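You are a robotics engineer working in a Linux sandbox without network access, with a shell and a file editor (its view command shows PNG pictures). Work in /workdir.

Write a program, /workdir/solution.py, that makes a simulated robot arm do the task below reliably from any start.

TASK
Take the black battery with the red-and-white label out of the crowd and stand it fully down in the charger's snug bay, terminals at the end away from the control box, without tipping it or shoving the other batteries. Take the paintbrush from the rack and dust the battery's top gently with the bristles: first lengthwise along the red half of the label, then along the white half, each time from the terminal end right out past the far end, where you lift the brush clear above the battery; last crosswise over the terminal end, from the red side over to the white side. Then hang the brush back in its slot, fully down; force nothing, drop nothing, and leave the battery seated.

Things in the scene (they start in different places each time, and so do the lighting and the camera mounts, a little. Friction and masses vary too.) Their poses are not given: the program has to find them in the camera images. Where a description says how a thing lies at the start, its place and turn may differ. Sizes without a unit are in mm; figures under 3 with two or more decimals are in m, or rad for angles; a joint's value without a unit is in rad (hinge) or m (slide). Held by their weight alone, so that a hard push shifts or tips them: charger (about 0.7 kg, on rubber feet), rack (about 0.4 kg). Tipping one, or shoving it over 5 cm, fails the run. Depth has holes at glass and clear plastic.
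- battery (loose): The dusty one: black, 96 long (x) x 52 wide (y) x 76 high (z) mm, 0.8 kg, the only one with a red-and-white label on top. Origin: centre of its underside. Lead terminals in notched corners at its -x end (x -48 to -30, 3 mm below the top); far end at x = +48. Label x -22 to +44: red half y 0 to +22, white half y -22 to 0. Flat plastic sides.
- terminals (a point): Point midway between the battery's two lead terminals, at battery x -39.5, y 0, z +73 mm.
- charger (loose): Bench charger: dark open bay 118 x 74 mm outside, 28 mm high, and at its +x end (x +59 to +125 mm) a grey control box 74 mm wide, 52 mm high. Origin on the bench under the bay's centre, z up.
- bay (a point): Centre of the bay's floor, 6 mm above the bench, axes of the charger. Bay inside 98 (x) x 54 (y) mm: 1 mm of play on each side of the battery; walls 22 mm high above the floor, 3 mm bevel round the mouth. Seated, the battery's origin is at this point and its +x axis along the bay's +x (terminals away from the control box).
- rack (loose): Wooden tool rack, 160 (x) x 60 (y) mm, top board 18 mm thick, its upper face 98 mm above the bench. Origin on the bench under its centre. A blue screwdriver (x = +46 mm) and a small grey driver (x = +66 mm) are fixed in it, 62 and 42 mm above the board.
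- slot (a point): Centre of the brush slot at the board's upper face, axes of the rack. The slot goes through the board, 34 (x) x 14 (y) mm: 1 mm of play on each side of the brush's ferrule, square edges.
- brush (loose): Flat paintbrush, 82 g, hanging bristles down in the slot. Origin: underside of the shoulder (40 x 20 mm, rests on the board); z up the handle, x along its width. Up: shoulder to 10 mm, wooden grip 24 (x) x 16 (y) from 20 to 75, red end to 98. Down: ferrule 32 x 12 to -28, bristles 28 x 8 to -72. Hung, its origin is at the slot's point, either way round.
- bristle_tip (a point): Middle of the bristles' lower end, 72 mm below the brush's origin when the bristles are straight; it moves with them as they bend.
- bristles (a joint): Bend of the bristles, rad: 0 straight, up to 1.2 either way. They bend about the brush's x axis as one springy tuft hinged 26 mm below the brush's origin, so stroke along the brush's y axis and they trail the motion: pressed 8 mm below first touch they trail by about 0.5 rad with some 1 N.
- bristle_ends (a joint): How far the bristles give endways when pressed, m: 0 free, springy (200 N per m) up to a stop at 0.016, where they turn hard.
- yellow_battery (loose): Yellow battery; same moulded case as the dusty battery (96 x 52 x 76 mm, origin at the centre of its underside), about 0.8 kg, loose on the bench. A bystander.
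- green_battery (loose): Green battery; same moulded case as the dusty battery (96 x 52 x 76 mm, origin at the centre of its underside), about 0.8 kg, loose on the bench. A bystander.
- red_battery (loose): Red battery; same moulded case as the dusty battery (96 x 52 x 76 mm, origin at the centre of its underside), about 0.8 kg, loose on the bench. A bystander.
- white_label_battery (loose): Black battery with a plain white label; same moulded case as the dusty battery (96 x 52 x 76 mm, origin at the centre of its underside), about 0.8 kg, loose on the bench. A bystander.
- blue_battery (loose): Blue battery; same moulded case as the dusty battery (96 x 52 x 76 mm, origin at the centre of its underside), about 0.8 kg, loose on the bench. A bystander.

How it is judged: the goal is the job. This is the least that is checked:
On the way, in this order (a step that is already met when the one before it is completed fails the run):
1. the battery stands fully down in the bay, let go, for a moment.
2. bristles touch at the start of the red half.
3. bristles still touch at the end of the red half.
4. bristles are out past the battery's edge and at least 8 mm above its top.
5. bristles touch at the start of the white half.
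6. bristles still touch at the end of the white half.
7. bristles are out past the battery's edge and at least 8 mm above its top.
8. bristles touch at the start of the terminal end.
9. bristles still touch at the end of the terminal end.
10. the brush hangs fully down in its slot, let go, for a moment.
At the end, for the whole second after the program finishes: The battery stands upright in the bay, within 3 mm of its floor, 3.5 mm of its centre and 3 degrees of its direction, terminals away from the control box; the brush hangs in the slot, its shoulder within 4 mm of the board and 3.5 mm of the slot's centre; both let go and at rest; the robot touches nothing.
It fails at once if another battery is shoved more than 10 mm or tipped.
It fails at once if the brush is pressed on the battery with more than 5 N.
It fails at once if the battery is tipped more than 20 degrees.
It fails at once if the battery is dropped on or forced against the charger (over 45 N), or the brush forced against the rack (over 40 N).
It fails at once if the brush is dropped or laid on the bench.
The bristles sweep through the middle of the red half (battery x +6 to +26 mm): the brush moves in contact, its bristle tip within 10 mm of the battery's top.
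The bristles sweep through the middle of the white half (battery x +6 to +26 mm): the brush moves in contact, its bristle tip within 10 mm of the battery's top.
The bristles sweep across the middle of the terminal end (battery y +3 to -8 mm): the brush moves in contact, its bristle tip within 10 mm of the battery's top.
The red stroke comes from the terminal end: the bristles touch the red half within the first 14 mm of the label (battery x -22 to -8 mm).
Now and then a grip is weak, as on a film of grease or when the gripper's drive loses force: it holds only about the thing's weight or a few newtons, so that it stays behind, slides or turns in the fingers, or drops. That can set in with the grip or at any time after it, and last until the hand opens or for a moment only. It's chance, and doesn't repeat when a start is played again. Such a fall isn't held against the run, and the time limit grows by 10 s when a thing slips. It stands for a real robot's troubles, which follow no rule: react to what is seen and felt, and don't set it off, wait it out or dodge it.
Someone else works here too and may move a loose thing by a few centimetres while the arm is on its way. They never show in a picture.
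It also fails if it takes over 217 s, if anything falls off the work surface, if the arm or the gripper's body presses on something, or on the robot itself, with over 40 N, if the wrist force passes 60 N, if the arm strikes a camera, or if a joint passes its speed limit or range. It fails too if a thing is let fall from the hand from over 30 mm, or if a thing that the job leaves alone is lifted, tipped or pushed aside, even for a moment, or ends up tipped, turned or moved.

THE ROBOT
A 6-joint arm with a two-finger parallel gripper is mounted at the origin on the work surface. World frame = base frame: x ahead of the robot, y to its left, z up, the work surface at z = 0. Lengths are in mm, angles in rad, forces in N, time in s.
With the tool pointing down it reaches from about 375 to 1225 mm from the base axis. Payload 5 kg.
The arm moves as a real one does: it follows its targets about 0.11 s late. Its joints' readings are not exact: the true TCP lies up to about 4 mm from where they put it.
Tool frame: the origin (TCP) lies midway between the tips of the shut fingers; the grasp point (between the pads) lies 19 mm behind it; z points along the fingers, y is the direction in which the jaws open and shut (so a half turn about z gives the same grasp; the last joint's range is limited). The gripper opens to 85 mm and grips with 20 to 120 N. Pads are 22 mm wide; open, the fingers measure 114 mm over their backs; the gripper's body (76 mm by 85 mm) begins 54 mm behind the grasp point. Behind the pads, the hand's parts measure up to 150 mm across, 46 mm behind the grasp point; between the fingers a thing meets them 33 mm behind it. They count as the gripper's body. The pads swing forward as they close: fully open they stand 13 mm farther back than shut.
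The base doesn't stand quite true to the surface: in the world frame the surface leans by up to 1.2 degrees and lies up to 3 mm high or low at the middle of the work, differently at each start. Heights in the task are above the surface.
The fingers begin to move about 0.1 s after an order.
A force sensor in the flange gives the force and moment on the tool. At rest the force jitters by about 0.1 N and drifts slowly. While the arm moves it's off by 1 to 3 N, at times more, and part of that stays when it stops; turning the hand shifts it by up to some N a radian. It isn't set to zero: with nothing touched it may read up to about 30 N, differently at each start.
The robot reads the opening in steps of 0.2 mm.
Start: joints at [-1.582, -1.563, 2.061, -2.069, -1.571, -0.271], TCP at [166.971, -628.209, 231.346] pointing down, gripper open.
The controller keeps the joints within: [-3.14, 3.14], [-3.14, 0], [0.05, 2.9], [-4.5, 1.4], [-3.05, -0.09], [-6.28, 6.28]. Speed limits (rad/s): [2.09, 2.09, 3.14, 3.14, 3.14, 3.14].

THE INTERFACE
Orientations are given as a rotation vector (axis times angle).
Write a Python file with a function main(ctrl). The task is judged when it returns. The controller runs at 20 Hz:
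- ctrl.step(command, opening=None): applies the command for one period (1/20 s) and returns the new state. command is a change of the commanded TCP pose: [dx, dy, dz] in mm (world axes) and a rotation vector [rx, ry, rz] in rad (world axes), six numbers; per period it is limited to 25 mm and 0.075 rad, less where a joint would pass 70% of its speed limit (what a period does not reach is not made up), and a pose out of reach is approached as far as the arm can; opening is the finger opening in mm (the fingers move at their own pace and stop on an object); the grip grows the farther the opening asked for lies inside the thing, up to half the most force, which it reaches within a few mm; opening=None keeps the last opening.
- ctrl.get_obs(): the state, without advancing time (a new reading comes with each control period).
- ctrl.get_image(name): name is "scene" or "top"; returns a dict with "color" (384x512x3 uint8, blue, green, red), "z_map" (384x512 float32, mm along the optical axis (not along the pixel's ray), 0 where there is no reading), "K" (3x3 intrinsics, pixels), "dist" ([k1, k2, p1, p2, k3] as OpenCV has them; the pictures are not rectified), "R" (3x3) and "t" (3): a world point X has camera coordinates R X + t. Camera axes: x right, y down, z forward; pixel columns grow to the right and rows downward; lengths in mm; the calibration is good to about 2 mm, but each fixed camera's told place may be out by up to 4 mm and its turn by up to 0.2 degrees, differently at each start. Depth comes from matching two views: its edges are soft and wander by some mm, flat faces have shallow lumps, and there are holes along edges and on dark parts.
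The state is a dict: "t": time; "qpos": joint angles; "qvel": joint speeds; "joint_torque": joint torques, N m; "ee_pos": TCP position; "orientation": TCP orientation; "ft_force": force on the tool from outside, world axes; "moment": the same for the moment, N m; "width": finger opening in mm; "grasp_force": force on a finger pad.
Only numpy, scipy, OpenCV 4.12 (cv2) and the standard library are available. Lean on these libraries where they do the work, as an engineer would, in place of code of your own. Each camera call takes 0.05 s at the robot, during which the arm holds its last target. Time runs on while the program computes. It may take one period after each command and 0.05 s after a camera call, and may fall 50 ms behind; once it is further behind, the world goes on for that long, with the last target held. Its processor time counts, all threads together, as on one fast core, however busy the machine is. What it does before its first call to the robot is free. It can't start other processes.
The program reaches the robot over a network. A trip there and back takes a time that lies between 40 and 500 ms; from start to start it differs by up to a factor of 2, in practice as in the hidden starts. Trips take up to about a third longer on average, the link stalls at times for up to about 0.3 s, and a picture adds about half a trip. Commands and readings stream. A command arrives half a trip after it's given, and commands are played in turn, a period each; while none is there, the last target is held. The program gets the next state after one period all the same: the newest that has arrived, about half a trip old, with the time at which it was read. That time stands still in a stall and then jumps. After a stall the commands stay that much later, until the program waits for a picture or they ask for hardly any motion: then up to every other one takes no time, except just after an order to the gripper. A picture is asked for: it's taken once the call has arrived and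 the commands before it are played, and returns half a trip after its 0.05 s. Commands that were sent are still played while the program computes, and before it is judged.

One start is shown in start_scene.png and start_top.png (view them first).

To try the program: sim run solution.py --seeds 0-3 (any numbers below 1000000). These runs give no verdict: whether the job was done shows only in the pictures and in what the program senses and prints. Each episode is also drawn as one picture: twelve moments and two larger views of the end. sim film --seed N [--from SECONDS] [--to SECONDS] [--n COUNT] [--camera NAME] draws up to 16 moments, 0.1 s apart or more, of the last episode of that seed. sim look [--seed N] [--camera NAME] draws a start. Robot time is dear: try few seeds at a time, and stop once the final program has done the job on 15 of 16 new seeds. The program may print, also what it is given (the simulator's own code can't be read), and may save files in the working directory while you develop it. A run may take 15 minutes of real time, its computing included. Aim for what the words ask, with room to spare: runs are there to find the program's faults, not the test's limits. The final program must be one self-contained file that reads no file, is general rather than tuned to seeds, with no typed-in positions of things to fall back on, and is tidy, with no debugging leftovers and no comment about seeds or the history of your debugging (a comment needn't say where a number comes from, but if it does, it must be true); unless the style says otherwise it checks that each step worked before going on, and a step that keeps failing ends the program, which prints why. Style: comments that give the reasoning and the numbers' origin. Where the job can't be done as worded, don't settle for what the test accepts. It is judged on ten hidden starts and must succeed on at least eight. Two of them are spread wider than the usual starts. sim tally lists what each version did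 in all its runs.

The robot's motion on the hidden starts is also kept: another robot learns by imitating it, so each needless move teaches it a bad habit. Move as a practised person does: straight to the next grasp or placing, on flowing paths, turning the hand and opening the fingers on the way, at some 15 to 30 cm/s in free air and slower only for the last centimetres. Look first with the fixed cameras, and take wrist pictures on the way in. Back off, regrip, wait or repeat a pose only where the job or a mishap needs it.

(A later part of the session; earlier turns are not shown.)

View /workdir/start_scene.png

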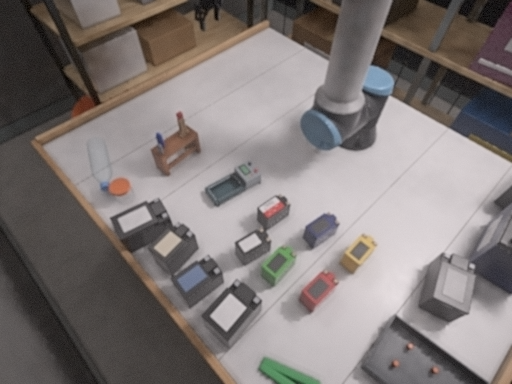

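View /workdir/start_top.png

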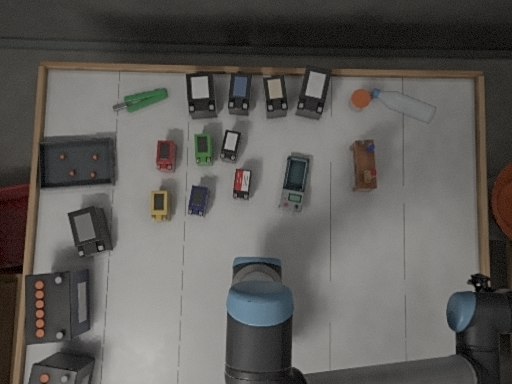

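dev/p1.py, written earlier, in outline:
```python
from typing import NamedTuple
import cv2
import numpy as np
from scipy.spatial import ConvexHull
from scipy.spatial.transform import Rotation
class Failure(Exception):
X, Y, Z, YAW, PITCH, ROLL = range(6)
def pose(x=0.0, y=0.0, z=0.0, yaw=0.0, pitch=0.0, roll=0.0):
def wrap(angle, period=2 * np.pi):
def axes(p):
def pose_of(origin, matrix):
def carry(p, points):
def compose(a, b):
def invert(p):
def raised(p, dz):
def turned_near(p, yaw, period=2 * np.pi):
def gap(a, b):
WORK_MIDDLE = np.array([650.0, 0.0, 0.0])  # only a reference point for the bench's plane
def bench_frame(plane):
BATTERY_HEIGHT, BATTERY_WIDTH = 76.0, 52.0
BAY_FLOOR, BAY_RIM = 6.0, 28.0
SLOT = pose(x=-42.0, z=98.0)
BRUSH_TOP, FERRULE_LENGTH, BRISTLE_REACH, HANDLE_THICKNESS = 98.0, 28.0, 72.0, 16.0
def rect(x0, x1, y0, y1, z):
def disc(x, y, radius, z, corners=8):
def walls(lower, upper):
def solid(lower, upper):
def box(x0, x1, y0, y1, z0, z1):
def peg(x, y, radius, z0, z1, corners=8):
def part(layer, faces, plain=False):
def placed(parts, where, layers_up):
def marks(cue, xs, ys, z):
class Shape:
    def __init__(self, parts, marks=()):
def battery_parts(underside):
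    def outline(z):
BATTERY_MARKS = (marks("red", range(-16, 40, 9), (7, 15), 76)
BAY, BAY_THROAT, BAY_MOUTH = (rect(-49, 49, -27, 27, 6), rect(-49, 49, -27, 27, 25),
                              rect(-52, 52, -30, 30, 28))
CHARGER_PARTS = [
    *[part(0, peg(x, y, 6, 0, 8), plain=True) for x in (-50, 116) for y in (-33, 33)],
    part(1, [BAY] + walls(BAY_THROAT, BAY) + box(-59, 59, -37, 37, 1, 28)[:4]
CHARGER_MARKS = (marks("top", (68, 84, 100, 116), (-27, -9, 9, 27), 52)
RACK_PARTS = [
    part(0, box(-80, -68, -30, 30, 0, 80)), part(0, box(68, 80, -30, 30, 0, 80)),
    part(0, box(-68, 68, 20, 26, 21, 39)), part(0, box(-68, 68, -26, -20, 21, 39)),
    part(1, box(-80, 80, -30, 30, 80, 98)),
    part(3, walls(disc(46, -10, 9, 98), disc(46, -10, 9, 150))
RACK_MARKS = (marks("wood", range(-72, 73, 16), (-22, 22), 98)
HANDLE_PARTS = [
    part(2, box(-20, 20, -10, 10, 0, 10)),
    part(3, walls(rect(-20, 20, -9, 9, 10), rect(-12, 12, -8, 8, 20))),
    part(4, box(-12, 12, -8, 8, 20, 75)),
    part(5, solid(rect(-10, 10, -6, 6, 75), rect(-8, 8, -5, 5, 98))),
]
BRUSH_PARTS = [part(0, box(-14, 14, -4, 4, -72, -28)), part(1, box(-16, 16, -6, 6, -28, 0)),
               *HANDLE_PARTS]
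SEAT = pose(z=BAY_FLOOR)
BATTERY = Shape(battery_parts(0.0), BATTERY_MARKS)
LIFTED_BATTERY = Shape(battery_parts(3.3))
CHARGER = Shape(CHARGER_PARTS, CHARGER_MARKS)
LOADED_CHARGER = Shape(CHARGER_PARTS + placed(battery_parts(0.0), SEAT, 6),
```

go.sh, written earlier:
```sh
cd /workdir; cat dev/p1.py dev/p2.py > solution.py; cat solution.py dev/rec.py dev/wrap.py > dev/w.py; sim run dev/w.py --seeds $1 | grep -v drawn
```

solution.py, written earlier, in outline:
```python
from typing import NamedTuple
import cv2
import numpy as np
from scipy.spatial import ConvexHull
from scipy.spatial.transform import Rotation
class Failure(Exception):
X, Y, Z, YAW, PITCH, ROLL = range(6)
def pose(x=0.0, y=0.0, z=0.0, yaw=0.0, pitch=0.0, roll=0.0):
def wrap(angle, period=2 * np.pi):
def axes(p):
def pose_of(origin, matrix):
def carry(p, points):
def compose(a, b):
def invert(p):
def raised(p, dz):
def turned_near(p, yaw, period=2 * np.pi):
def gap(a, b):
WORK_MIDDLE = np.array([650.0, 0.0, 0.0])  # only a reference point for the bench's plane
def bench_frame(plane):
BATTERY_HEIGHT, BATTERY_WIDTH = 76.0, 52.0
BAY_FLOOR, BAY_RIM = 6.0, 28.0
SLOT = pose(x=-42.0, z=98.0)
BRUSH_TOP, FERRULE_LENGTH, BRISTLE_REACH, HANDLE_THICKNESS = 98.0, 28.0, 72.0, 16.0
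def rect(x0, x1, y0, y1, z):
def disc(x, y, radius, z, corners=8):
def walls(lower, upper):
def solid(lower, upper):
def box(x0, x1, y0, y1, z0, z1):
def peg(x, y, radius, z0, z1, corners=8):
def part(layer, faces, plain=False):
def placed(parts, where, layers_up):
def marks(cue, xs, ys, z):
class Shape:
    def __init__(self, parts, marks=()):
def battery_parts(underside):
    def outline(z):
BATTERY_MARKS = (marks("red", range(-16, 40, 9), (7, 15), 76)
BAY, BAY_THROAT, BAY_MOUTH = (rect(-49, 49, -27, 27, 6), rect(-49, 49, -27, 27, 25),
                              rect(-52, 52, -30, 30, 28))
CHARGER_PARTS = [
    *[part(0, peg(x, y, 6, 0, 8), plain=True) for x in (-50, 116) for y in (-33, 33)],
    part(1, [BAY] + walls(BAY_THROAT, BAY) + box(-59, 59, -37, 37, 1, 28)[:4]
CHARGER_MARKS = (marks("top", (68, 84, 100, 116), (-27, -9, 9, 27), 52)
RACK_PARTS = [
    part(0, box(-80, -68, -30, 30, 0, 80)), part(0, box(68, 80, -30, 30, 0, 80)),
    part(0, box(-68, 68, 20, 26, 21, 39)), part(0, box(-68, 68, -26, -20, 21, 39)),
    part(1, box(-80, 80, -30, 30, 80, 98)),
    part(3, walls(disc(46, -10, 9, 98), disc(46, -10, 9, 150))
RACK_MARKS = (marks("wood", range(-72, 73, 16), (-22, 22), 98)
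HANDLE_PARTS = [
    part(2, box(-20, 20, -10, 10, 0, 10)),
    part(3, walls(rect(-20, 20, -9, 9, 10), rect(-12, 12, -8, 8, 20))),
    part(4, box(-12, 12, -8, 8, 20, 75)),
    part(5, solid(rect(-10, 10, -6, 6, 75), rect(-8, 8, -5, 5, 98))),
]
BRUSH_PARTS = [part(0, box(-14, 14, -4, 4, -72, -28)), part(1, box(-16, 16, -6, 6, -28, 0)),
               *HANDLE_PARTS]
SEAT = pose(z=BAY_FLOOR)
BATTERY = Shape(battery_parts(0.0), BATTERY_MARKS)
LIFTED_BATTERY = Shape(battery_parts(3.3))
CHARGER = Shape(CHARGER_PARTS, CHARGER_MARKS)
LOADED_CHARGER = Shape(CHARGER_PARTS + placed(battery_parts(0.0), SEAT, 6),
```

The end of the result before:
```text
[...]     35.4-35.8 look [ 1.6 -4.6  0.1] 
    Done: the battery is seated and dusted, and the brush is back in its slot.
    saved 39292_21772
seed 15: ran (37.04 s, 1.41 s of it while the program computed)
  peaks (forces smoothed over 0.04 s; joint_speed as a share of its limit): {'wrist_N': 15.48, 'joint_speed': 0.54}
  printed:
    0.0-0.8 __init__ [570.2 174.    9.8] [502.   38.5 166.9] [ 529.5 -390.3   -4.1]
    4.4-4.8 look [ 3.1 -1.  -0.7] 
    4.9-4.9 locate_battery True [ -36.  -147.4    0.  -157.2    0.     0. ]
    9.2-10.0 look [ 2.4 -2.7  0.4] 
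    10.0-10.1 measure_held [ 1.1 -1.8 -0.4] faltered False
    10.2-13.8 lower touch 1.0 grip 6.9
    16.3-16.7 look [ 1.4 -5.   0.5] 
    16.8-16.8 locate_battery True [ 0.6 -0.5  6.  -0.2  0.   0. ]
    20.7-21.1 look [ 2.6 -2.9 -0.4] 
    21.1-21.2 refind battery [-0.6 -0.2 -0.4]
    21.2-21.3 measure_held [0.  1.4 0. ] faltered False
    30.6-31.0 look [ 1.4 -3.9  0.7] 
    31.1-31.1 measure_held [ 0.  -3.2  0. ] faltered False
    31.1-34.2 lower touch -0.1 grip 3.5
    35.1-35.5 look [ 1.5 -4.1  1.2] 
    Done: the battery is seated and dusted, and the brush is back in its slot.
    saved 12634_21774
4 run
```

```bash
cd /workdir; sh dev/go.sh 16-21
```

```text
seed 16: ran (41.64 s, 1.54 s of it while the program computed)
  peaks (forces smoothed over 0.04 s; joint_speed as a share of its limit): {'wrist_N': 20.83, 'joint_speed': 0.44}; upsets: ['battery was moved 20 mm at 4.6 s']
  printed:
    0.0-0.8 __init__ [473.3 404.   -5.3] [ 549.8 -148.3  175.7] [ 559.3 -391.3   10.8]
    5.4-6.0 look [ 1.4 -3.9  1.8] 
    6.0-6.0 locate_battery True [  98.  -542.5    0.   179.     0.     0. ]
    10.9-11.4 look [ 0.9 -9.5  0.5] 
    11.4-11.6 measure_held [-0.2 -1.4 -0.2] faltered False
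    11.7-15.5 lower touch 0.7 grip 8.9
    17.4-17.9 look [-0.3 -8.5  1.6] 
    18.0-18.1 locate_battery True [-0.3  1.2  6.  -0.   0.   0. ]
    21.6-22.1 look [ 1.5 -6.7  2.5] 
    22.1-22.1 refind battery [-0.1 -0.2 -0. ]
    22.1-22.2 measure_held [0.  4.1 0. ] faltered False
    30.9-31.4 look [ 0.1 -7.3  2.7] 
    31.5-31.6 measure_held [ 0.  -3.7  0. ] faltered False
    31.6-33.0 lower touch 27.8 grip 2.7
    33.7-34.5 lower touch 28.1 grip 3.0
    35.2-38.6 lower touch -0.3 grip 2.7
    39.5-39.9 look [ 0.1 -8.4  1.6] 
    Done: the battery is seated and dusted, and the brush is back in its slot.
    saved 1603_21841
seed 17: ran (36.1 s, 1.29 s of it while the program computed)
  peaks (forces smoothed over 0.04 s; joint_speed as a share of its limit): {'wrist_N': 20.38, 'joint_speed': 0.43}
  printed:
    0.0-0.9 __init__ [534.8  68.   -7.6] [ 627.5 -114.7  176.3] [ 503.7 -288.9    3.2]
    4.2-4.7 look [-1.6 -1.4  1.9] 
    4.7-4.7 locate_battery True [ 104.2 -175.9    0.   176.3    0.     0. ]
    9.3-9.8 look [-2.8 -3.7  2.2] 
    9.8-10.0 measure_held [ 0.4 -1.5  0.2] faltered False
    10.1-13.6 lower touch 1.0 grip 8.1
    15.4-16.0 look [-4.2 -2.7  3.2] 
    16.0-16.2 locate_battery True [ 0.7 -0.3  6.   0.1  0.   0. ]
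    19.7-20.3 look [-2.3 -3.1  2.6] 
    20.3-20.3 refind battery [-0.2  0.1 -0.2]
    20.3-20.4 measure_held [0.  0.3 0. ] faltered False
    29.1-29.7 look [-4.8 -3.6  2.5] 
    29.8-29.9 measure_held [0.  3.4 0. ] faltered False
    29.9-33.2 lower touch -0.1 grip 3.4
    34.1-34.6 look [-4.1 -2.5  3.1] 
    Done: the battery is seated and dusted, and the brush is back in its slot.
    saved 10067_21835
seed 18: ran (37.37 s, 1.38 s of it while the program computed)
  peaks (forces smoothed over 0.04 s; joint_speed as a share of its limit): {'wrist_N': 20.85, 'joint_speed': 0.51}; upsets: ['battery was moved 35 mm at 4.4 s']
  printed:
    0.0-0.9 __init__ [651.3 154.1   2.8] [548.9 -92.  167.5] [ 510.4 -391.6    2.3]
    4.6-5.2 look [ 1.6 -2.6  1.4] 
    5.2-5.2 locate_battery True [ -72.8 -285.2    0.  -164.8    0.     0. ]
    10.2-10.8 look [ 1.5 -4.5  2.7] 
    10.8-10.9 measure_held [ 0.9 -1.1 -0. ] faltered False
    10.9-14.5 lower touch 1.2 grip 9.3
    16.6-17.1 look [ 1.5 -4.6  3.8] 
    17.1-17.3 locate_battery True [0.7 0.2 6.  0.1 0.  0. ]
    20.8-21.3 look [ 2.3 -3.5  3.6] 
    21.3-21.4 refind battery [-0.  -0.   0.1]
    21.4-21.4 measure_held [0.  3.2 0. ] faltered False
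    30.3-30.8 look [ 1.5 -4.1  4. ] 
    30.9-31.0 measure_held [0.  0.8 0. ] faltered False
    31.0-34.4 lower touch 0.0 grip 3.4
    35.3-35.8 look [ 1.3 -3.8  3.9] 
    Done: the battery is seated and dusted, and the brush is back in its slot.
    saved 18963_21834
seed 19: ran (43.06 s, 1.41 s of it while the program computed)
  peaks (forces smoothed over 0.04 s; joint_speed as a share of its limit): {'wrist_N': 19.06, 'joint_speed': 0.59}
  printed:
    0.0-1.0 __init__ [331.  338.3   9.4] [541.8 -60.  167.6] [ 494.4 -403.3    1.8]
    5.4-6.0 look [ 4.5 -0.9  0.2] 
    6.0-6.0 locate_battery True [ 291.5 -343.7    0.  -158.1    0.     0. ]
    10.4-11.0 look [ 3.9 -4.6  1.7] 
    11.0-11.1 measure_held [ 0.6 -1.  -0.7] faltered False
    11.2-15.6 lower touch 1.0 grip 10.0
    17.8-18.5 look [ 1.  -6.1  1.2] 
    18.5-18.7 locate_battery True [0.8 0.  6.  0.4 0.  0. ]
    22.4-23.0 look [ 3.2 -5.   1. ] 
    23.0-23.0 refind battery [ 0.1 -0.  -0.6]
    23.0-23.2 measure_held [ 0.  -0.8  0. ] faltered False
    32.2-32.8 look [ 1.1 -5.3  0.9] 
    32.8-33.0 measure_held [ 0.  -1.1  0. ] faltered False
    33.0-34.3 lower touch 28.0 grip 2.8
    35.0-35.9 lower touch 28.0 grip 3.3
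    36.7-40.1 lower touch -0.3 grip 3.1
    41.0-41.5 look [ 1.5 -6.   0.6] 
    41.5-41.7 refind rack [-0.1 -1.7  0.6]
    Done: the battery is seated and dusted, and the brush is back in its slot.
    saved 31500_21842
seed 20: ran (50.39 s, 1.83 s of it while the program computed)
  peaks (forces smoothed over 0.04 s; joint_speed as a share of its limit): {'wrist_N': 17.68, 'joint_speed': 0.44}; upsets: ['battery was moved 26 mm at 4.9 s']
  printed:
    0.0-0.9 __init__ [394.8 411.2  -9.7] [ 576.   -86.6 -178.7] [ 470.8 -264.4   14.1]
    5.5-6.1 look [2.7 2.  0.7] 
    6.1-6.2 locate_battery True [ 190.4 -518.     0.   168.7    0.     0. ]
    10.7-11.3 look [2.1 0.8 0.6] 
    11.3-11.4 measure_held [ 0.6 -0.5  0.3] faltered False
    11.5-15.5 lower touch -0.3 grip 8.8
    17.4-17.9 look [ 2.   1.  -0.1] 
    18.0-18.1 locate_battery True [-0.2 -0.2  6.   0.1  0.   0. ]
    21.6-22.1 look [ 2.2  0.3 -0.4] 
    22.1-22.2 refind battery [-0.3 -0.2 -0.4]
    22.2-22.3 measure_held [  0.  -10.6   0. ] faltered False
    23.9-24.5 look [ 0.8  1.  -0.6] 
    24.6-24.6 stroke_felt red half NOT FELT
    24.6-24.6 measure_held [0.  6.9 0. ] faltered False
    24.6-28.9 lower touch None grip 2.8
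    29.7-30.4 look [1.4 1.3 0. ] 
    33.9-34.6 look [2.5 0.6 0.1] 
    34.6-34.8 refind battery [-0.1 -0.   0. ]
    34.8-34.8 measure_held [ 0.  -4.6  0. ] faltered False
    43.5-44.0 look [ 0.5  0.3 -0.9] 
    44.1-44.2 measure_held [ 0.  -5.8  0. ] faltered False
    44.2-47.5 lower touch -0.2 grip 3.1
    48.4-48.9 look [1.8 1.5 0.2] 
    Done: the battery is seated and dusted, and the brush is back in its slot.
    saved 40896_21899
seed 21: ran (37.08 s, 1.34 s of it while the program computed)
  peaks (forces smoothed over 0.04 s; joint_speed as a share of its limit): {'wrist_N': 19.45, 'joint_speed': 0.53}
  printed:
    0.0-0.9 __init__ [341.8 294.2  -3.5] [427.4  -6.9 168.2] [ 578.5 -214.7  -11.2]
    5.1-5.6 look [ 4.2 -0.  -1.1] 
    5.6-5.7 locate_battery True [ 145.5 -277.2    0.  -171.5    0.     0. ]
    10.2-10.7 look [ 3.2 -1.6 -0.5] 
    10.7-10.9 measure_held [ 1.1 -2.9 -0.2] faltered False
    11.0-14.8 lower touch 1.4 grip 7.6
    16.6-17.1 look [2.9 0.2 0.7] 
    17.2-17.3 locate_battery True [ 0.5 -0.2  6.   0.3  0.   0. ]
    20.9-21.4 look [ 3.  -0.9 -1.1] 
    21.4-21.5 refind battery [-0.2 -0.2  0.1]
    21.5-21.6 measure_held [0.  3.7 0. ] faltered False
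    30.1-30.6 look [ 2.7 -0.2  0.3] 
    30.7-30.8 measure_held [0.  2.2 0. ] faltered False
    30.8-34.1 lower touch 0.0 grip 3.3
    35.0-35.6 look [ 2.8 -0.   0.4] 
    Done: the battery is seated and dusted, and the brush is back in its slot.
    saved 25229_21888
6 run
```

```bash
cd /workdir; cat dev/pv.py dev/lg.py; python3 dev/pv.py 40896_21899; for k in 30890_21773 1603_21841 31500_21842; do echo == $k; python3 dev/lg.py $k take_brush 3 | sed -n '8,32p'; done
```

View /workdir/pics/z.png

```text
import sys;sys.path.insert(0,'dev')
import pickle
from p1 import *
T=[]
for k in sys.argv[1:]:
    d=pickle.load(open('data/run_%s.pk'%k,'rb'));c=Camera(d['pics'][1]['im'],.9)
    for p in d['pics'][2:]:
        if p['n']!='scene':continue
        u,v=c.project(p['target'][:3]).astype(int);im=cv2.copyMakeBorder(p['im']['color'],60,60,60,60,0)
        x=cv2.resize(cv2.convertScaleAbs(im[v+10:v+120,u+5:u+115],alpha=1.3),(385,385),interpolation=cv2.INTER_CUBIC);cv2.putText(x,k+' %.1f'%p['o']['t'],(5,20),0,.6,(0,255,255));T.append(x)
T+=[T[0]*0]*(-len(T)%4)
cv2.imwrite('pics/z.png',np.vstack([np.hstack(T[i:i+4]) for i in range(0,len(T),4)]))
import sys;sys.path.insert(0,'dev')
import pickle,numpy as np
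from p1 import *
np.set_printoptions(precision=1,suppress=True,linewidth=200)
d=pickle.load(open('data/run_%s.pk'%sys.argv[1],'rb'));tags=sys.argv[2].split(',');ev=int(sys.argv[3]);last=int(sys.argv[4]) if len(sys.argv)>4 else 9999
b=[p for p in d['pics'] if 'bench' in p][0]['bench'];c=d['pics'][0]['o']['ee_pos'].copy();rows=[];f0=None
for i,(t,cmd,op,o) in enumerate(d['log']):
    c=c+cmd[:3]
    if t in tags:
        H=Rotation.from_rotvec(o['orientation']).as_matrix()@np.diag([1,-1,-1])
        if f0 is None:f0,m0=o['ft_force'],o['moment']
        rows.append(f"{t} {o['t']:.2f} {carry(invert(b),c)} {carry(invert(b),o['ee_pos'])} F{(o['ft_force']-f0)@H} M{((o['moment']-m0)@H*1000).astype(int)} {op:.2f} {o['width']:.1f} {o['grasp_force']:.1f}")
print('\n'.join(rows[::ev][-last:]))
== 30890_21773
take_brush 17.94 [ 564.5 -350.9  155.7] [ 564.4 -350.8  156.2] F[-0.1  0.3  0.3] M[ 10 -14  16] 10.00 36.0 0.0
take_brush 18.07 [ 564.5 -350.9  155.7] [ 564.5 -350.8  155.7] F[-0.3  0.5  0.3] M[  6 -10  17] 10.00 33.5 0.0
take_brush 18.23 [ 564.5 -350.9  155.7] [ 564.6 -350.9  155.8] F[-0.1  0.2  1.1] M[45 35  7] 10.00 14.9 59.1
== 1603_21841
take_brush 19.35 [ 517.7 -407.6  155.8] [ 517.6 -407.5  157.4] F[-0.   0.3  0.4] M[ -7  12 -13] 10.00 36.0 0.0
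take_brush 19.51 [ 517.7 -407.6  155.8] [ 517.7 -407.6  155.8] F[0.1 0.1 0.7] M[-7 12 -8] 10.00 36.0 0.0
take_brush 19.65 [ 517.7 -407.6  155.8] [ 517.7 -407.6  155.8] F[-0.  -0.4  0.5] M[-61   7  -7] 10.00 18.9 0.0
== 31500_21842
take_brush 19.86 [ 453.4 -410.8  154.2] [ 453.3 -410.6  157.3] F[-0.4  0.9  0.3] M[ 3  8 -9] 10.00 36.0 0.0
take_brush 20.00 [ 453.4 -410.8  154.2] [ 453.3 -410.7  154.4] F[0.1 0.9 0.5] M[ 4 11 -7] 10.00 36.0 0.0
take_brush 20.16 [ 453.4 -410.8  154.2] [ 453.4 -410.7  154.2] F[ 0.4 -0.1  0.4] M[-157  -22  -18] 10.00 22.6 0.3
```

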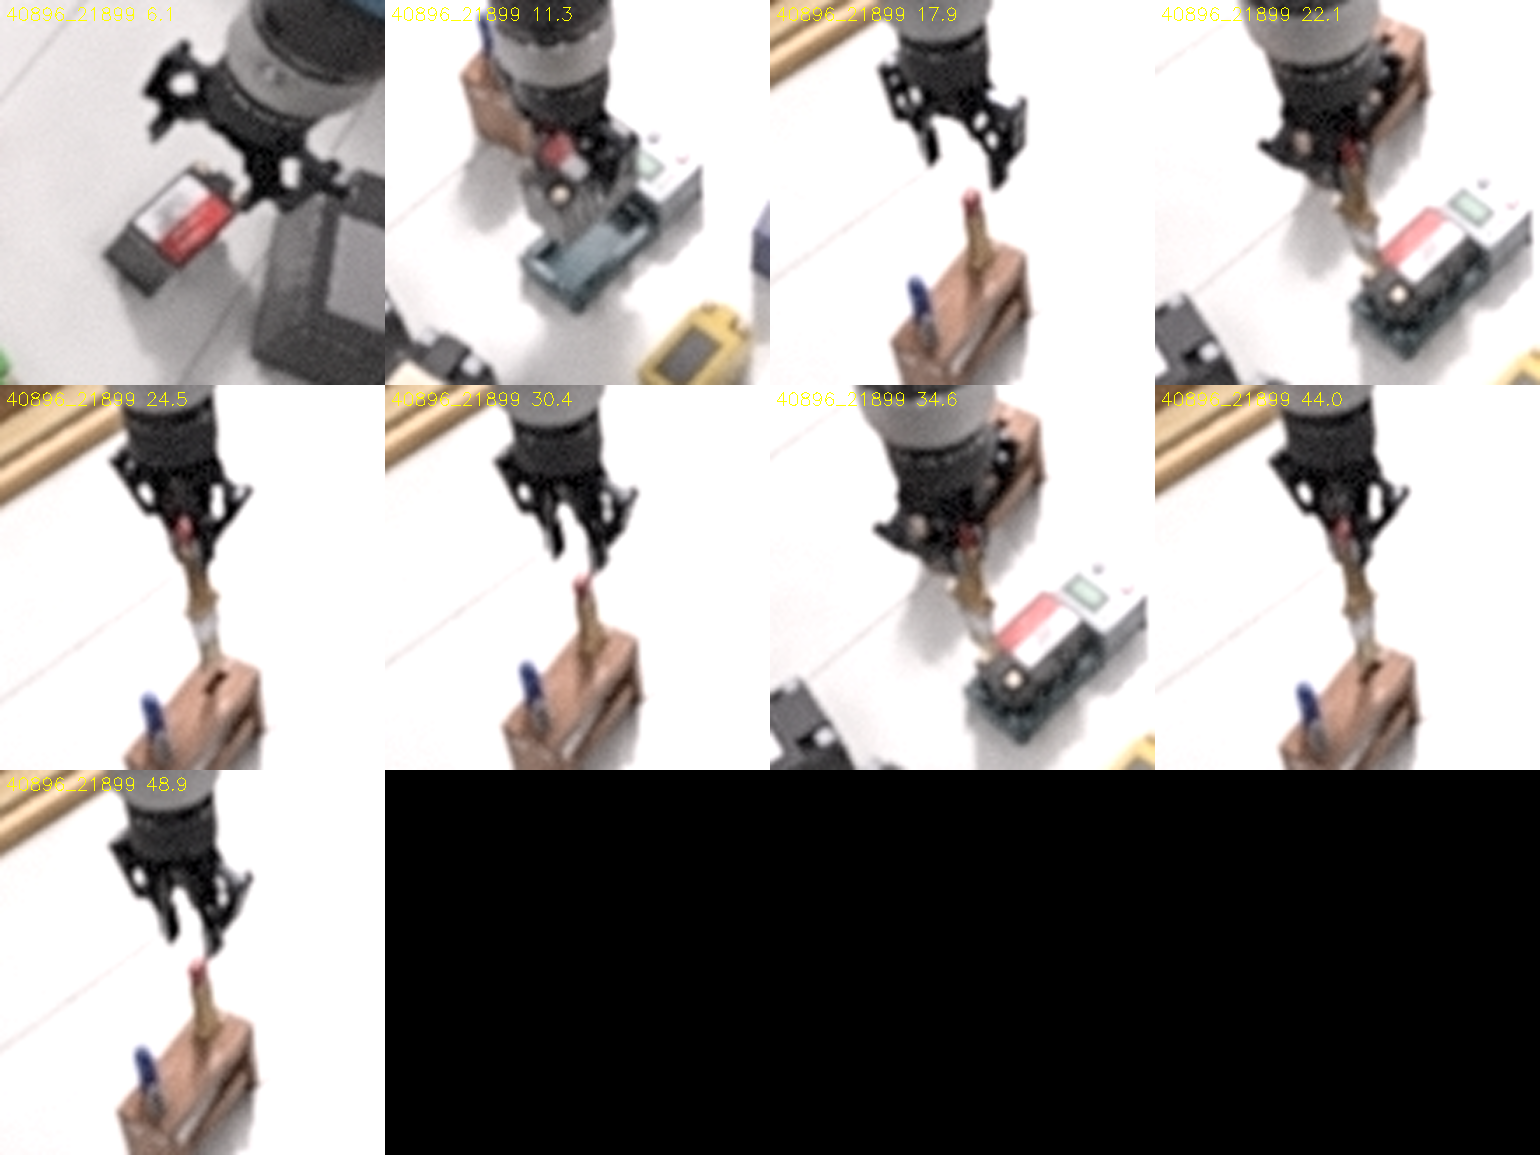

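```bash
cd /workdir; cat > dev/tb.py <<'E'
import sys,glob,pickle;sys.path.insert(0,'.')
from solution import *
np.set_printoptions(precision=1,suppress=True,linewidth=200)
class C:pass
def jobs(tags,grip):
  for f in sorted(glob.glob('data/run_*_21[789]*.pk'))+sorted(glob.glob('data/run_*_2[2-9]???.pk')):
    d=pickle.load(open(f,'rb'));cam=Camera(d['pics'][1]['im'],.9)
    for p in d['pics'][2:]:
        if abs(p['o']['width']-grip)>3:continue
        j=Job.__new__(Job);j.camera=cam;j.arm=C();j.arm.hold=lambda s:0;j.arm.read=lambda s:0;j.arm.target=p['target'];j.arm.state=p['o'];j.arm.gripped=grip;j.arm.faltered=False
        j.ctrl=C();j.ctrl.get_image=lambda n:p['im'];j.ctrl.get_obs=lambda:0;j.shift=p['shift'].copy();j.height_seen=True;j.held=invert(BRUSH_GRASP)
        yield f[9:-3],p,j,j.look()
if __name__=='__main__':
  A=[]
  for k,p,j,hand in jobs(0,16):
    c=j.camera;h=j.held;r=[]
    r.append((j.measure_held(BRUSH,hand)-h)[Z])
    for sh in(BRUSH,):
      for dw in(0,15):r.append((c.fit(sh,h,(Z,),hand,dw)[0]-h)[Z])
      v=c.eye-hand[:3];a=np.arctan2(v[1],v[0]);fr=hand*[1,1,1,0,0,0]+pose(yaw=a);hh=compose(invert(fr),compose(hand,h))
      for dw in(0,5,15):
        s=c.fit(sh,hh,(Y,Z),fr,dw)[0]-hh;r+=[s[Z]]
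      r+=[s[Y]]
      s=c.fit(sh,hh,(X,Y,Z),fr,15)[0]-hh;r+=list(s[:3])
    A.append(r);print(k,p['tag'][:7],np.array(r))
  print(np.mean(A,0),np.std(A,0),np.abs(A).max(0))
E
python3 dev/tb.py
for k in 30890_21773 1603_21841 31500_21842; do echo == $k; python3 dev/lg.py $k take_brush 1 5;python3 - <<E
import pickle,sys;sys.path.insert(0,'dev')
from p1 import *
np.set_printoptions(precision=1,suppress=True,linewidth=200)
d=pickle.load(open('data/run_$k.pk','rb'));L=d['log'];i=max(i for i,l in enumerate(L) if l[0]=='take_brush');o=L[i][3];H=Rotation.from_rotvec(o['orientation']).as_matrix()@np.diag([1,-1,-1]);p0=o['ee_pos'];o0=L[i-6][3]
for l in L[i-2:i+22:2]:print((l[3]['ee_pos']-p0)@H,(l[3]['ft_force']-o0['ft_force'])@H,(l[3]['moment']-o0['moment'])@H*1000)
I=[l[3] for l in L if l[0]=='insert_brush'];o0=I[20]
for o in I[20::4]:print('I',(o['ee_pos']-p0)@H,(o['ft_force']-o0['ft_force'])@H,(o['moment']-o0['moment'])@H*1000)
E
done
```

```text
10067_21835 stroke_ [ 0.3  0.1  0.3 -0.3 -0.2 -0.1  0.3 -0.   0.3 -0.1]
10067_21835 to_rack [3.4 3.5 3.4 3.3 3.2 3.  0.8 0.9 0.8 4. ]
12634_21774 stroke_ [ 1.4  2.   1.4  3.3  2.6  2.3 -1.1 -2.  -0.7  0.2]
12634_21774 to_rack [-3.2 -2.9 -3.2 -3.6 -3.6 -3.6 -1.3  1.1 -1.5 -2.7]
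14254_21776 stroke_ [0.1 0.  0.1 0.2 0.1 0.1 0.2 0.4 0.2 0.7]
14254_21776 to_rack [-0.3 -0.4 -0.3  0.6  0.7  0.7  2.2  2.   2.1  2.3]
1603_21841 stroke_ [ 4.1  4.1  4.1  0.7  0.7  1.3 -1.7  0.7 -1.8  1.4]
1603_21841 to_rack [-3.7 -3.5 -3.7 -2.8 -2.8 -3.  -0.8 -0.8 -0.6 -3.7]
18963_21834 stroke_ [ 3.2  4.   3.2  3.7  4.   3.6 -3.5 -1.6 -3.4  2.3]
18963_21834 to_rack [ 0.8  0.7  0.8  2.1  2.   1.9  1.9 -1.6  2.1  0.6]
25229_21888 stroke_ [ 3.7  4.8  3.7  2.1  2.2  1.6  1.5 -1.6  1.4  0.3]
25229_21888 to_rack [ 2.2  2.2  2.2  1.5  2.2  3.2  0.8  2.4 -0.5  3.9]
30890_21773 stroke_ [ 0.6  0.5  0.6  0.8  1.   1.1 -1.   2.4 -0.9  3.7]
30890_21773 to_rack [-0.1 -0.2 -0.1 -1.9 -1.7 -0.4 -0.6  0.1 -0.6 -0.4]
31500_21842 stroke_ [-0.8 -1.4 -0.8 -0.6 -0.2 -0.3 -0.5 -0.5 -0.3 -0.7]
31500_21842 to_rack [-1.1 -0.6 -1.1 -0.5 -0.8 -1.1 -0.9 -0.8 -0.7 -1.9]
39292_21772 stroke_ [1.1 1.3 1.1 0.9 0.6 0.5 0.7 0.2 0.7 0.8]
39292_21772 to_rack [ 3.2  3.3  3.2  2.9  3.1  3.1 -0.1  1.3 -0.2  4. ]
40896_21899 stroke_ [-10.6   3.  -10.6  -0.4  -0.3  -0.7  -3.3  -2.8  -3.2  -3.8]
40896_21899 to_rack [-3.3 -2.7 -3.3 -3.1 -3.4 -4.1  2.  -2.7  2.4 -4.6]
40896_21899 stroke_ [ -4.6 -12.1  -4.6  -0.1  -0.3  -0.6  -3.3  -2.   -2.8  -1. ]
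40896_21899 to_rack [-5.8 -5.5 -5.8 -5.5 -5.5 -5.7  0.2 -3.3  0.6 -7.7]
[-0.4  0.  -0.4  0.2  0.2  0.1 -0.3 -0.4 -0.3 -0.1] [3.5 3.7 3.5 2.3 2.4 2.4 1.6 1.7 1.6 3. ] [10.6 12.1 10.6  5.5  5.5  5.7  3.5  3.3  3.4  7.7]
== 30890_21773
take_brush 18.03 [ 564.5 -350.9  155.7] [ 564.5 -350.8  155.8] F[-0.2  0.5  0.4] M[ 5 -7 18] 10.00 36.0 0.0
take_brush 18.07 [ 564.5 -350.9  155.7] [ 564.5 -350.8  155.7] F[-0.3  0.5  0.3] M[  6 -10  17] 10.00 33.5 0.0
take_brush 18.13 [ 564.5 -350.9  155.7] [ 564.5 -350.8  155.7] F[-0.3  0.4  0.2] M[  5 -12  19] 10.00 24.0 0.0
take_brush 18.19 [ 564.5 -350.9  155.7] [ 564.5 -350.8  155.7] F[-1.1 -3.5  1.1] M[-796  123   11] 10.00 15.3 24.7
take_brush 18.23 [ 564.5 -350.9  155.7] [ 564.6 -350.9  155.8] F[-0.1  0.2  1.1] M[45 35  7] 10.00 14.9 59.1
[ 0.1 -0.1 -0.1] [-0.1  0.1 -0.1] [-4.7  2.8  3.2]
[0. 0. 0.] [-0.  -0.1  0.8] [34.6 50.8 -9. ]
[ 0. -0. -0.] [-0.   0.1  0.8] [38.2 62.  -9.1]
[ 0. -0. -0.] [-0.1 -0.   0.9] [ 38.1  70.2 -10.7]
[ 0.1 -0.1  0.2] [ 0.5  0.  -1.2] [-25.4  22.   -5.8]
[ 0.3 -0.2  3.1] [-0.8  0.4 -2.5] [-28.6 -21.5  34.6]
[ 0.4 -0.2 11.9] [ 0.2 -0.1 -2. ] [-17.2  -7.5   7.8]
[ 0.3 -0.2 25.4] [-0.4 -1.1 -1.8] [-29.2  10.8   5.6]
[ 0.1 -0.1 46.6] [-1.4 -0.5 -1.5] [-11.7  18.2  13.5]
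[ 0.4 -0.6 58.7] [ 0.2  0.7 -1.3] [ -6.7  86.8 -18. ]
[ 3.9 -5.3 77.2] [-0.7  0.3 -0.7] [110.  100.7  -2.8]
[ 11.6 -15.3  85. ] [-1.1  0.7 -0.5] [112.6  70.9 -61.9]
I [ 0.2 -0.1 29.2] [0. 0. 0.] [0. 0. 0.]
I [ 0.1 -0.1 28. ] [ 0.1 -0.3  0. ] [7.2 2.4 9.7]
I [ 0.1 -0.1 27.3] [ 0.2 -0.6  0.3] [-201.8   -1.1    0.4]
I [ 0.1 -0.1 26.2] [ 0.7 -0.4 -0.1] [-216.6    9.2  -20.1]
I [ 0.1 -0.1 26.2] [ 0.6 -0.5  0. ] [-225.1   -1.1   -9.8]
I [ 0.1 -0.1 26.2] [ 0.6 -0.6 -0. ] [-226.1   -3.3   -1.2]
I [ 0.1 -0.1 25.6] [ 0.5 -0.3  0.3] [-227.2    7.5  -10.3]
I [ 0.1 -0.1 24.5] [ 0.3 -0.4 -0.5] [-220.4   10.2  -10.1]
I [ 0.1 -0.1 23.8] [ 0.  -1.2 -0.2] [-241.8  -15.7    4. ]
I [ 0.1 -0.1 18.2] [ 0.7 -1.   0. ] [-266.8   26.2  -32.1]
I [ 0.1 -0.1 12.9] [-0.2 -0.4  0.2] [-239.3  -27.2   15. ]
I [ 0.1 -0.1  7.4] [ 0.4 -0.9  0.1] [-249.2    8.7  -18.1]
I [ 0.2 -0.2  1.9] [ 0.6 -0.4  0.1] [-233.1    3.1   -4.5]
I [ 0.1 -0.2  0. ] [ 0.1 -1.  -0.4] [-275.9   -6.    -0.6]
I [-0.1  0.  -0.3] [ 1.5 -2.1  8.1] [-615.1 -482.3    0.7]
== 1603_21841
take_brush 19.51 [ 517.7 -407.6  155.8] [ 517.7 -407.6  155.8] F[0.1 0.1 0.7] M[-7 12 -8] 10.00 36.0 0.0
take_brush 19.55 [ 517.7 -407.6  155.8] [ 517.7 -407.6  155.8] F[-0.1  0.3  0.5] M[  0   7 -14] 10.00 33.5 0.0
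take_brush 19.61 [ 517.7 -407.6  155.8] [ 517.7 -407.6  155.8] F[-0.3  0.2  0.7] M[ -4  13 -15] 10.00 25.1 0.0
take_brush 19.65 [ 517.7 -407.6  155.8] [ 517.7 -407.6  155.8] F[-0.  -0.4  0.5] M[-61   7  -7] 10.00 18.9 0.0
take_brush 19.69 [ 517.7 -407.6  155.8] [ 517.7 -407.6  155.8] F[-0.6  0.3  1.4] M[-28  60 -16] 10.00 14.9 59.2
[ 0. -0. -0.] [-0.   0.   1.1] [-9.4 14.6 -7.2]
[0. 0. 0.] [-0.3  0.2  1.8] [-33.4  61.   -7.8]
[-0.  0.  0.] [0.1 0.  1.7] [-48.4  53.8  -8.4]
[-0.  0.  0.] [-0.1  0.1  2.1] [-67.7  51.4 -17. ]
[-0.  0.  0.] [-0.2  0.1  0.8] [  3.1  62.  -14.9]
[ 0.1 -0.1  0.8] [ 0.3  0.6 -0.2] [ 16.6   9.2 -16.6]
[ 0.2 -0.3  5.3] [ 0.1 -0.3 -2.3] [ -6.2 -29.3  11.1]
[ 0.2 -0.3 11.9] [-0.3  0.1 -2. ] [ 22.5  14.  -21.3]
[ 0.1 -0.1 31.3] [ 0.5  0.4 -0.6] [ 4.6 -3.1 -5.4]
[-0.1 -0.2 51.3] [-0.8  0.2  0.1] [ 55.5  -5.4 -15.2]
[-1.4 -2.4 68.4] [0.5 1.9 0.4] [156.7 -96.   -3.8]
[-5.4 -9.5 79.9] [0.5 2.  1.7] [ 193.  -101.8  -16.4]
I [ 0.1 -0.1 29.9] [0. 0. 0.] [0. 0. 0.]
I [ 0.1 -0.1 28.3] [ 1.  -0.   0.4] [-12.3 -22.1  20.5]
I [-0.1  0.2 27.7] [ 1.2 -0.8  6.8] [-373.6 -122.6   13.5]
I [-0.3  0.5 27.3] [ 0.7 -1.7 11.5] [-573.   -42.9    7.2]
I [-0.3  0.6 27.3] [ 0.8 -2.2 12.3] [-660.7  -91.6   13.7]
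I [-0.3  0.6 27.3] [ 0.8 -2.1 12.2] [-665.   -90.5   14. ]
I [-0.2  0.3 27.7] [ 0.4 -0.5  3. ] [-158.    23.3   14.7]
I [ 0.   0.  29.2] [ 0.8 -0.4 -0.4] [ -8.4 -32.7  23.4]
I [ 0.   0.8 29.1] [ 0.8 -0.8 -0.3] [-29.7 -33.6  36.1]
I [ 0.   1.2 27.9] [ 0.5 -0.6  1.8] [-91.4 -71.3  12.7]
I [-0.2  1.7 27.7] [ 1.4 -2.1 10.2] [-638.3 -301.8   23. ]
I [-0.2  1.7 27.7] [ 1.5 -2.2 10. ] [-633.5 -302.    21.1]
I [-0.2  1.7 27.6] [ 1.6 -2.2  9.9] [-633.3 -311.9   27.8]
I [-0.2  1.7 27.7] [ 1.7 -2.1 10.4] [-633.9 -308.1   22.9]
I [ 0.   1.3 28.4] [ 0.5 -0.6 -0.5] [-38.4 -34.   24.1]
I [ 0.   1.1 29.6] [ 1.  -0.3 -0.1] [ -6.7 -40.3  37. ]
I [ 0.   0.3 29.6] [ 0.8 -0.3 -0.1] [ -5.5 -41.4  21.3]
I [ 0.  -0.9 29.4] [ 0.6  0.  -0.2] [ -0.7 -25.6  11. ]
I [ 0.  -1.3 28.2] [ 0.7 -0.3 -0. ] [-20.2 -25.3  20.2]
I [ 0.1 -1.4 27.2] [ 0.7 -0.2 -0.3] [ -8.8 -34.   19.6]
I [ 0.1 -1.4 27. ] [ 0.4 -0.6 -0.1] [-14.2 -17.   11.3]
I [ 0.1 -1.4 26.4] [ 0.7 -0.6 -0.4] [-28.1 -29.4  21. ]
I [ 0.  -1.3 24.4] [ 1.1 -1.   0.1] [-23.2 -42.   32.9]
I [ 0.1 -1.3 17.8] [ 0.7 -0.3 -0.4] [-20.8 -22.5  18.6]
I [ 0.1 -1.3 11.8] [ 0.2 -0.4 -0.5] [ -9.7 -10.3  19.9]
I [ 0.1 -1.4  5.8] [0.4 0.  0.5] [ -5.9 -14.1  11.2]
I [ 0.1 -1.4  1.5] [ 1.   0.1 -0.1] [ -6.4 -23.6  18. ]
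I [ 0.1 -1.4  0.5] [ 0.9 -0.2 -0.1] [ -6.1 -34.2  21.5]
I [ 0.  -1.3  0.2] [ 0.9 -0.2 -0.4] [ -2.2 -47.4  24.2]
I [-0.  -1.2 -0.2] [ 1.6 -0.6  3. ] [-175.8 -149.2   27.2]
I [-0.1 -1.1 -0.5] [ 1.7 -1.7  5.9] [-366.7 -281.    31.1]
== 31500_21842
take_brush 20.01 [ 453.4 -410.8  154.2] [ 453.3 -410.7  154.4] F[0.  0.8 0.7] M[  4  14 -21] 10.00 36.0 0.0
take_brush 20.07 [ 453.4 -410.8  154.2] [ 453.3 -410.7  154.2] F[ 0.2  0.5 -0.1] M[  2   0 -16] 10.00 34.6 0.0
take_brush 20.16 [ 453.4 -410.8  154.2] [ 453.4 -410.7  154.2] F[ 0.4 -0.1  0.4] M[-157  -22  -18] 10.00 22.6 0.3
take_brush 20.21 [ 453.4 -410.8  154.2] [ 453.4 -410.7  154.2] F[-0.2 -7.3  5.4] M[-2326     9   -51] 10.00 15.5 29.2
take_brush 20.26 [ 453.4 -410.8  154.2] [ 453.4 -410.8  154.3] F[0.3 0.4 0.5] M[ -3  18 -13] 10.00 14.9 60.7
[ 0.  -0.  -0.1] [ 0.4 -1.   0.2] [-153.5  -33.9   -0.1]
[0. 0. 0.] [ 0.4 -0.5  0.2] [0.4 7.  4.9]
[ 0. -0. -0.] [ 0.3 -0.6  0.6] [-21.5  22.2   9.8]
[ 0.  0. -0.] [ 0.2 -0.8  0.6] [-23.4  14.6   5.1]
[-0.  0.  0.] [ 0.2 -0.7  0.6] [-20.8   6.3  16.8]
[ 0.1 -0.1  0.3] [ 0.5 -0.7 -1.5] [11.  -7.7 10.5]
[ 0.2 -0.2  2.8] [ 0.5  0.1 -2.1] [ 13.8 -12.6   9.3]
[ 0.2 -0.3 11.9] [ 0.8 -0.8 -2.3] [  2.9 -15.8   5.2]
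[ 0.1 -0.2 25.5] [ 0.3 -0.1 -2.1] [  8.6 -14.8  14.8]
[ 0.  -0.1 43.5] [-0.1  0.3 -1.4] [ 29.5 -21.1   5. ]
[-0.9 -1.7 64.5] [ 0.1  0.4 -0.7] [167.3 -91.8   0.1]
[-4.1 -9.  78.2] [ 1.1  0.8 -0.8] [ 231.5 -111.6   -2.1]
I [ 0.1  0.5 29.9] [0. 0. 0.] [0. 0. 0.]
I [ 0.1  0.5 28.5] [ 0.3 -0.4  0.5] [-0.4 11.7 -5.3]
I [-0.1  0.8 27.8] [ 0.6 -1.7  7.7] [-407.3 -115.3   -4.8]
I [-0.2  1.  27.6] [ 0.3 -2.5 11.4] [-603.2 -135.5   -9.4]
I [-0.3  1.1 27.5] [ 0.4 -2.3 12.1] [-661.1 -148.7    1. ]
I [-0.3  1.1 27.5] [ 0.4 -2.5 12.4] [-656.9 -147.8   -4. ]
I [-0.3  1.  27.6] [ 0.2 -2.1  9. ] [-490.1  -86.2   -0.2]
I [ 0.   0.6 29.2] [-0.4 -0.8 -0.1] [0.2 4.8 1. ]
I [ 0.1  1.  29.4] [-0.2 -0.6  0.4] [-1.2 -4.9 -5.6]
I [ 0.   1.7 28.6] [ 0.1 -0.6  0.1] [ 3.6  0.9 -6.4]
I [-0.1  2.1 27.8] [ 0.5 -2.   8.9] [-444.7 -193.5    4.6]
I [-0.2  2.3 27.8] [ 0.7 -2.6  9.9] [-583.6 -251.9    1.5]
I [-0.2  2.3 27.8] [ 0.9 -2.9  9.9] [-590.8 -256.1   17. ]
I [-0.2  2.3 27.8] [ 1.  -2.9 10.1] [-581.9 -255.7    3. ]
I [-0.2  2.3 27.8] [ 0.9 -2.5  9.6] [-562.7 -254.     8.3]
I [ 0.   1.8 29.1] [ 0.7 -0.9  0.4] [-3.7 -0.9 -2.4]
I [ 0.   1.6 29.7] [ 0.3 -0.3 -0.1] [ 3.3  7.1 -6.3]
I [ 0.1  0.5 29.7] [-0.  -0.6 -0. ] [ 4.5  5.1 -4.4]
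I [ 0.  -0.5 29.3] [-0.2 -0.5  0.4] [-5.7  7.8 -0.9]
I [ 0.1 -0.8 28.1] [ 0.3 -0.4  0.3] [-4.5  6.1 -7.4]
I [ 0.1 -0.8 27.1] [-0.1 -0.6 -0. ] [-4.8  1.3 -0.2]
I [ 0.  -0.8 27. ] [-0.2 -0.5  0.3] [ 6.1  4.6 -8.9]
I [ 0.  -0.7 25.8] [ 0.  -0.7  0.2] [-1.9 11.2  5.8]
I [ 0.  -0.7 21.4] [ 0.1 -0.2  0.7] [0.2 3.7 0. ]
I [ 0.1 -0.8 15.6] [ 0.2 -0.8  0.6] [ 0.8 15.1 -1. ]
I [ 0.1 -0.8  9.4] [ 0.9 -0.3  0.8] [12.  21.7 -3.7]
I [ 0.1 -0.8  3.5] [0.3 0.1 0.5] [ 0.3 17.9 -5.1]
I [ 0.1 -0.8  0.8] [0.6 0.  0.6] [ 2.2 18.1 -6.3]
I [ 0.1 -0.8  0.6] [ 0.3 -0.3  0.7] [ 3.5  9.3 -9.8]
I [ 0.1 -0.8  0.1] [ 0.3 -0.4  0.7] [ 4.  13.4 -8. ]
I [-0.  -0.7 -0.1] [ 0.2 -0.5  3.2] [-129.4  -62.    -1.6]
I [-0.1 -0.5 -0.3] [ 1.2 -1.4  7.3] [-349.8 -224.4  -11.8]
```

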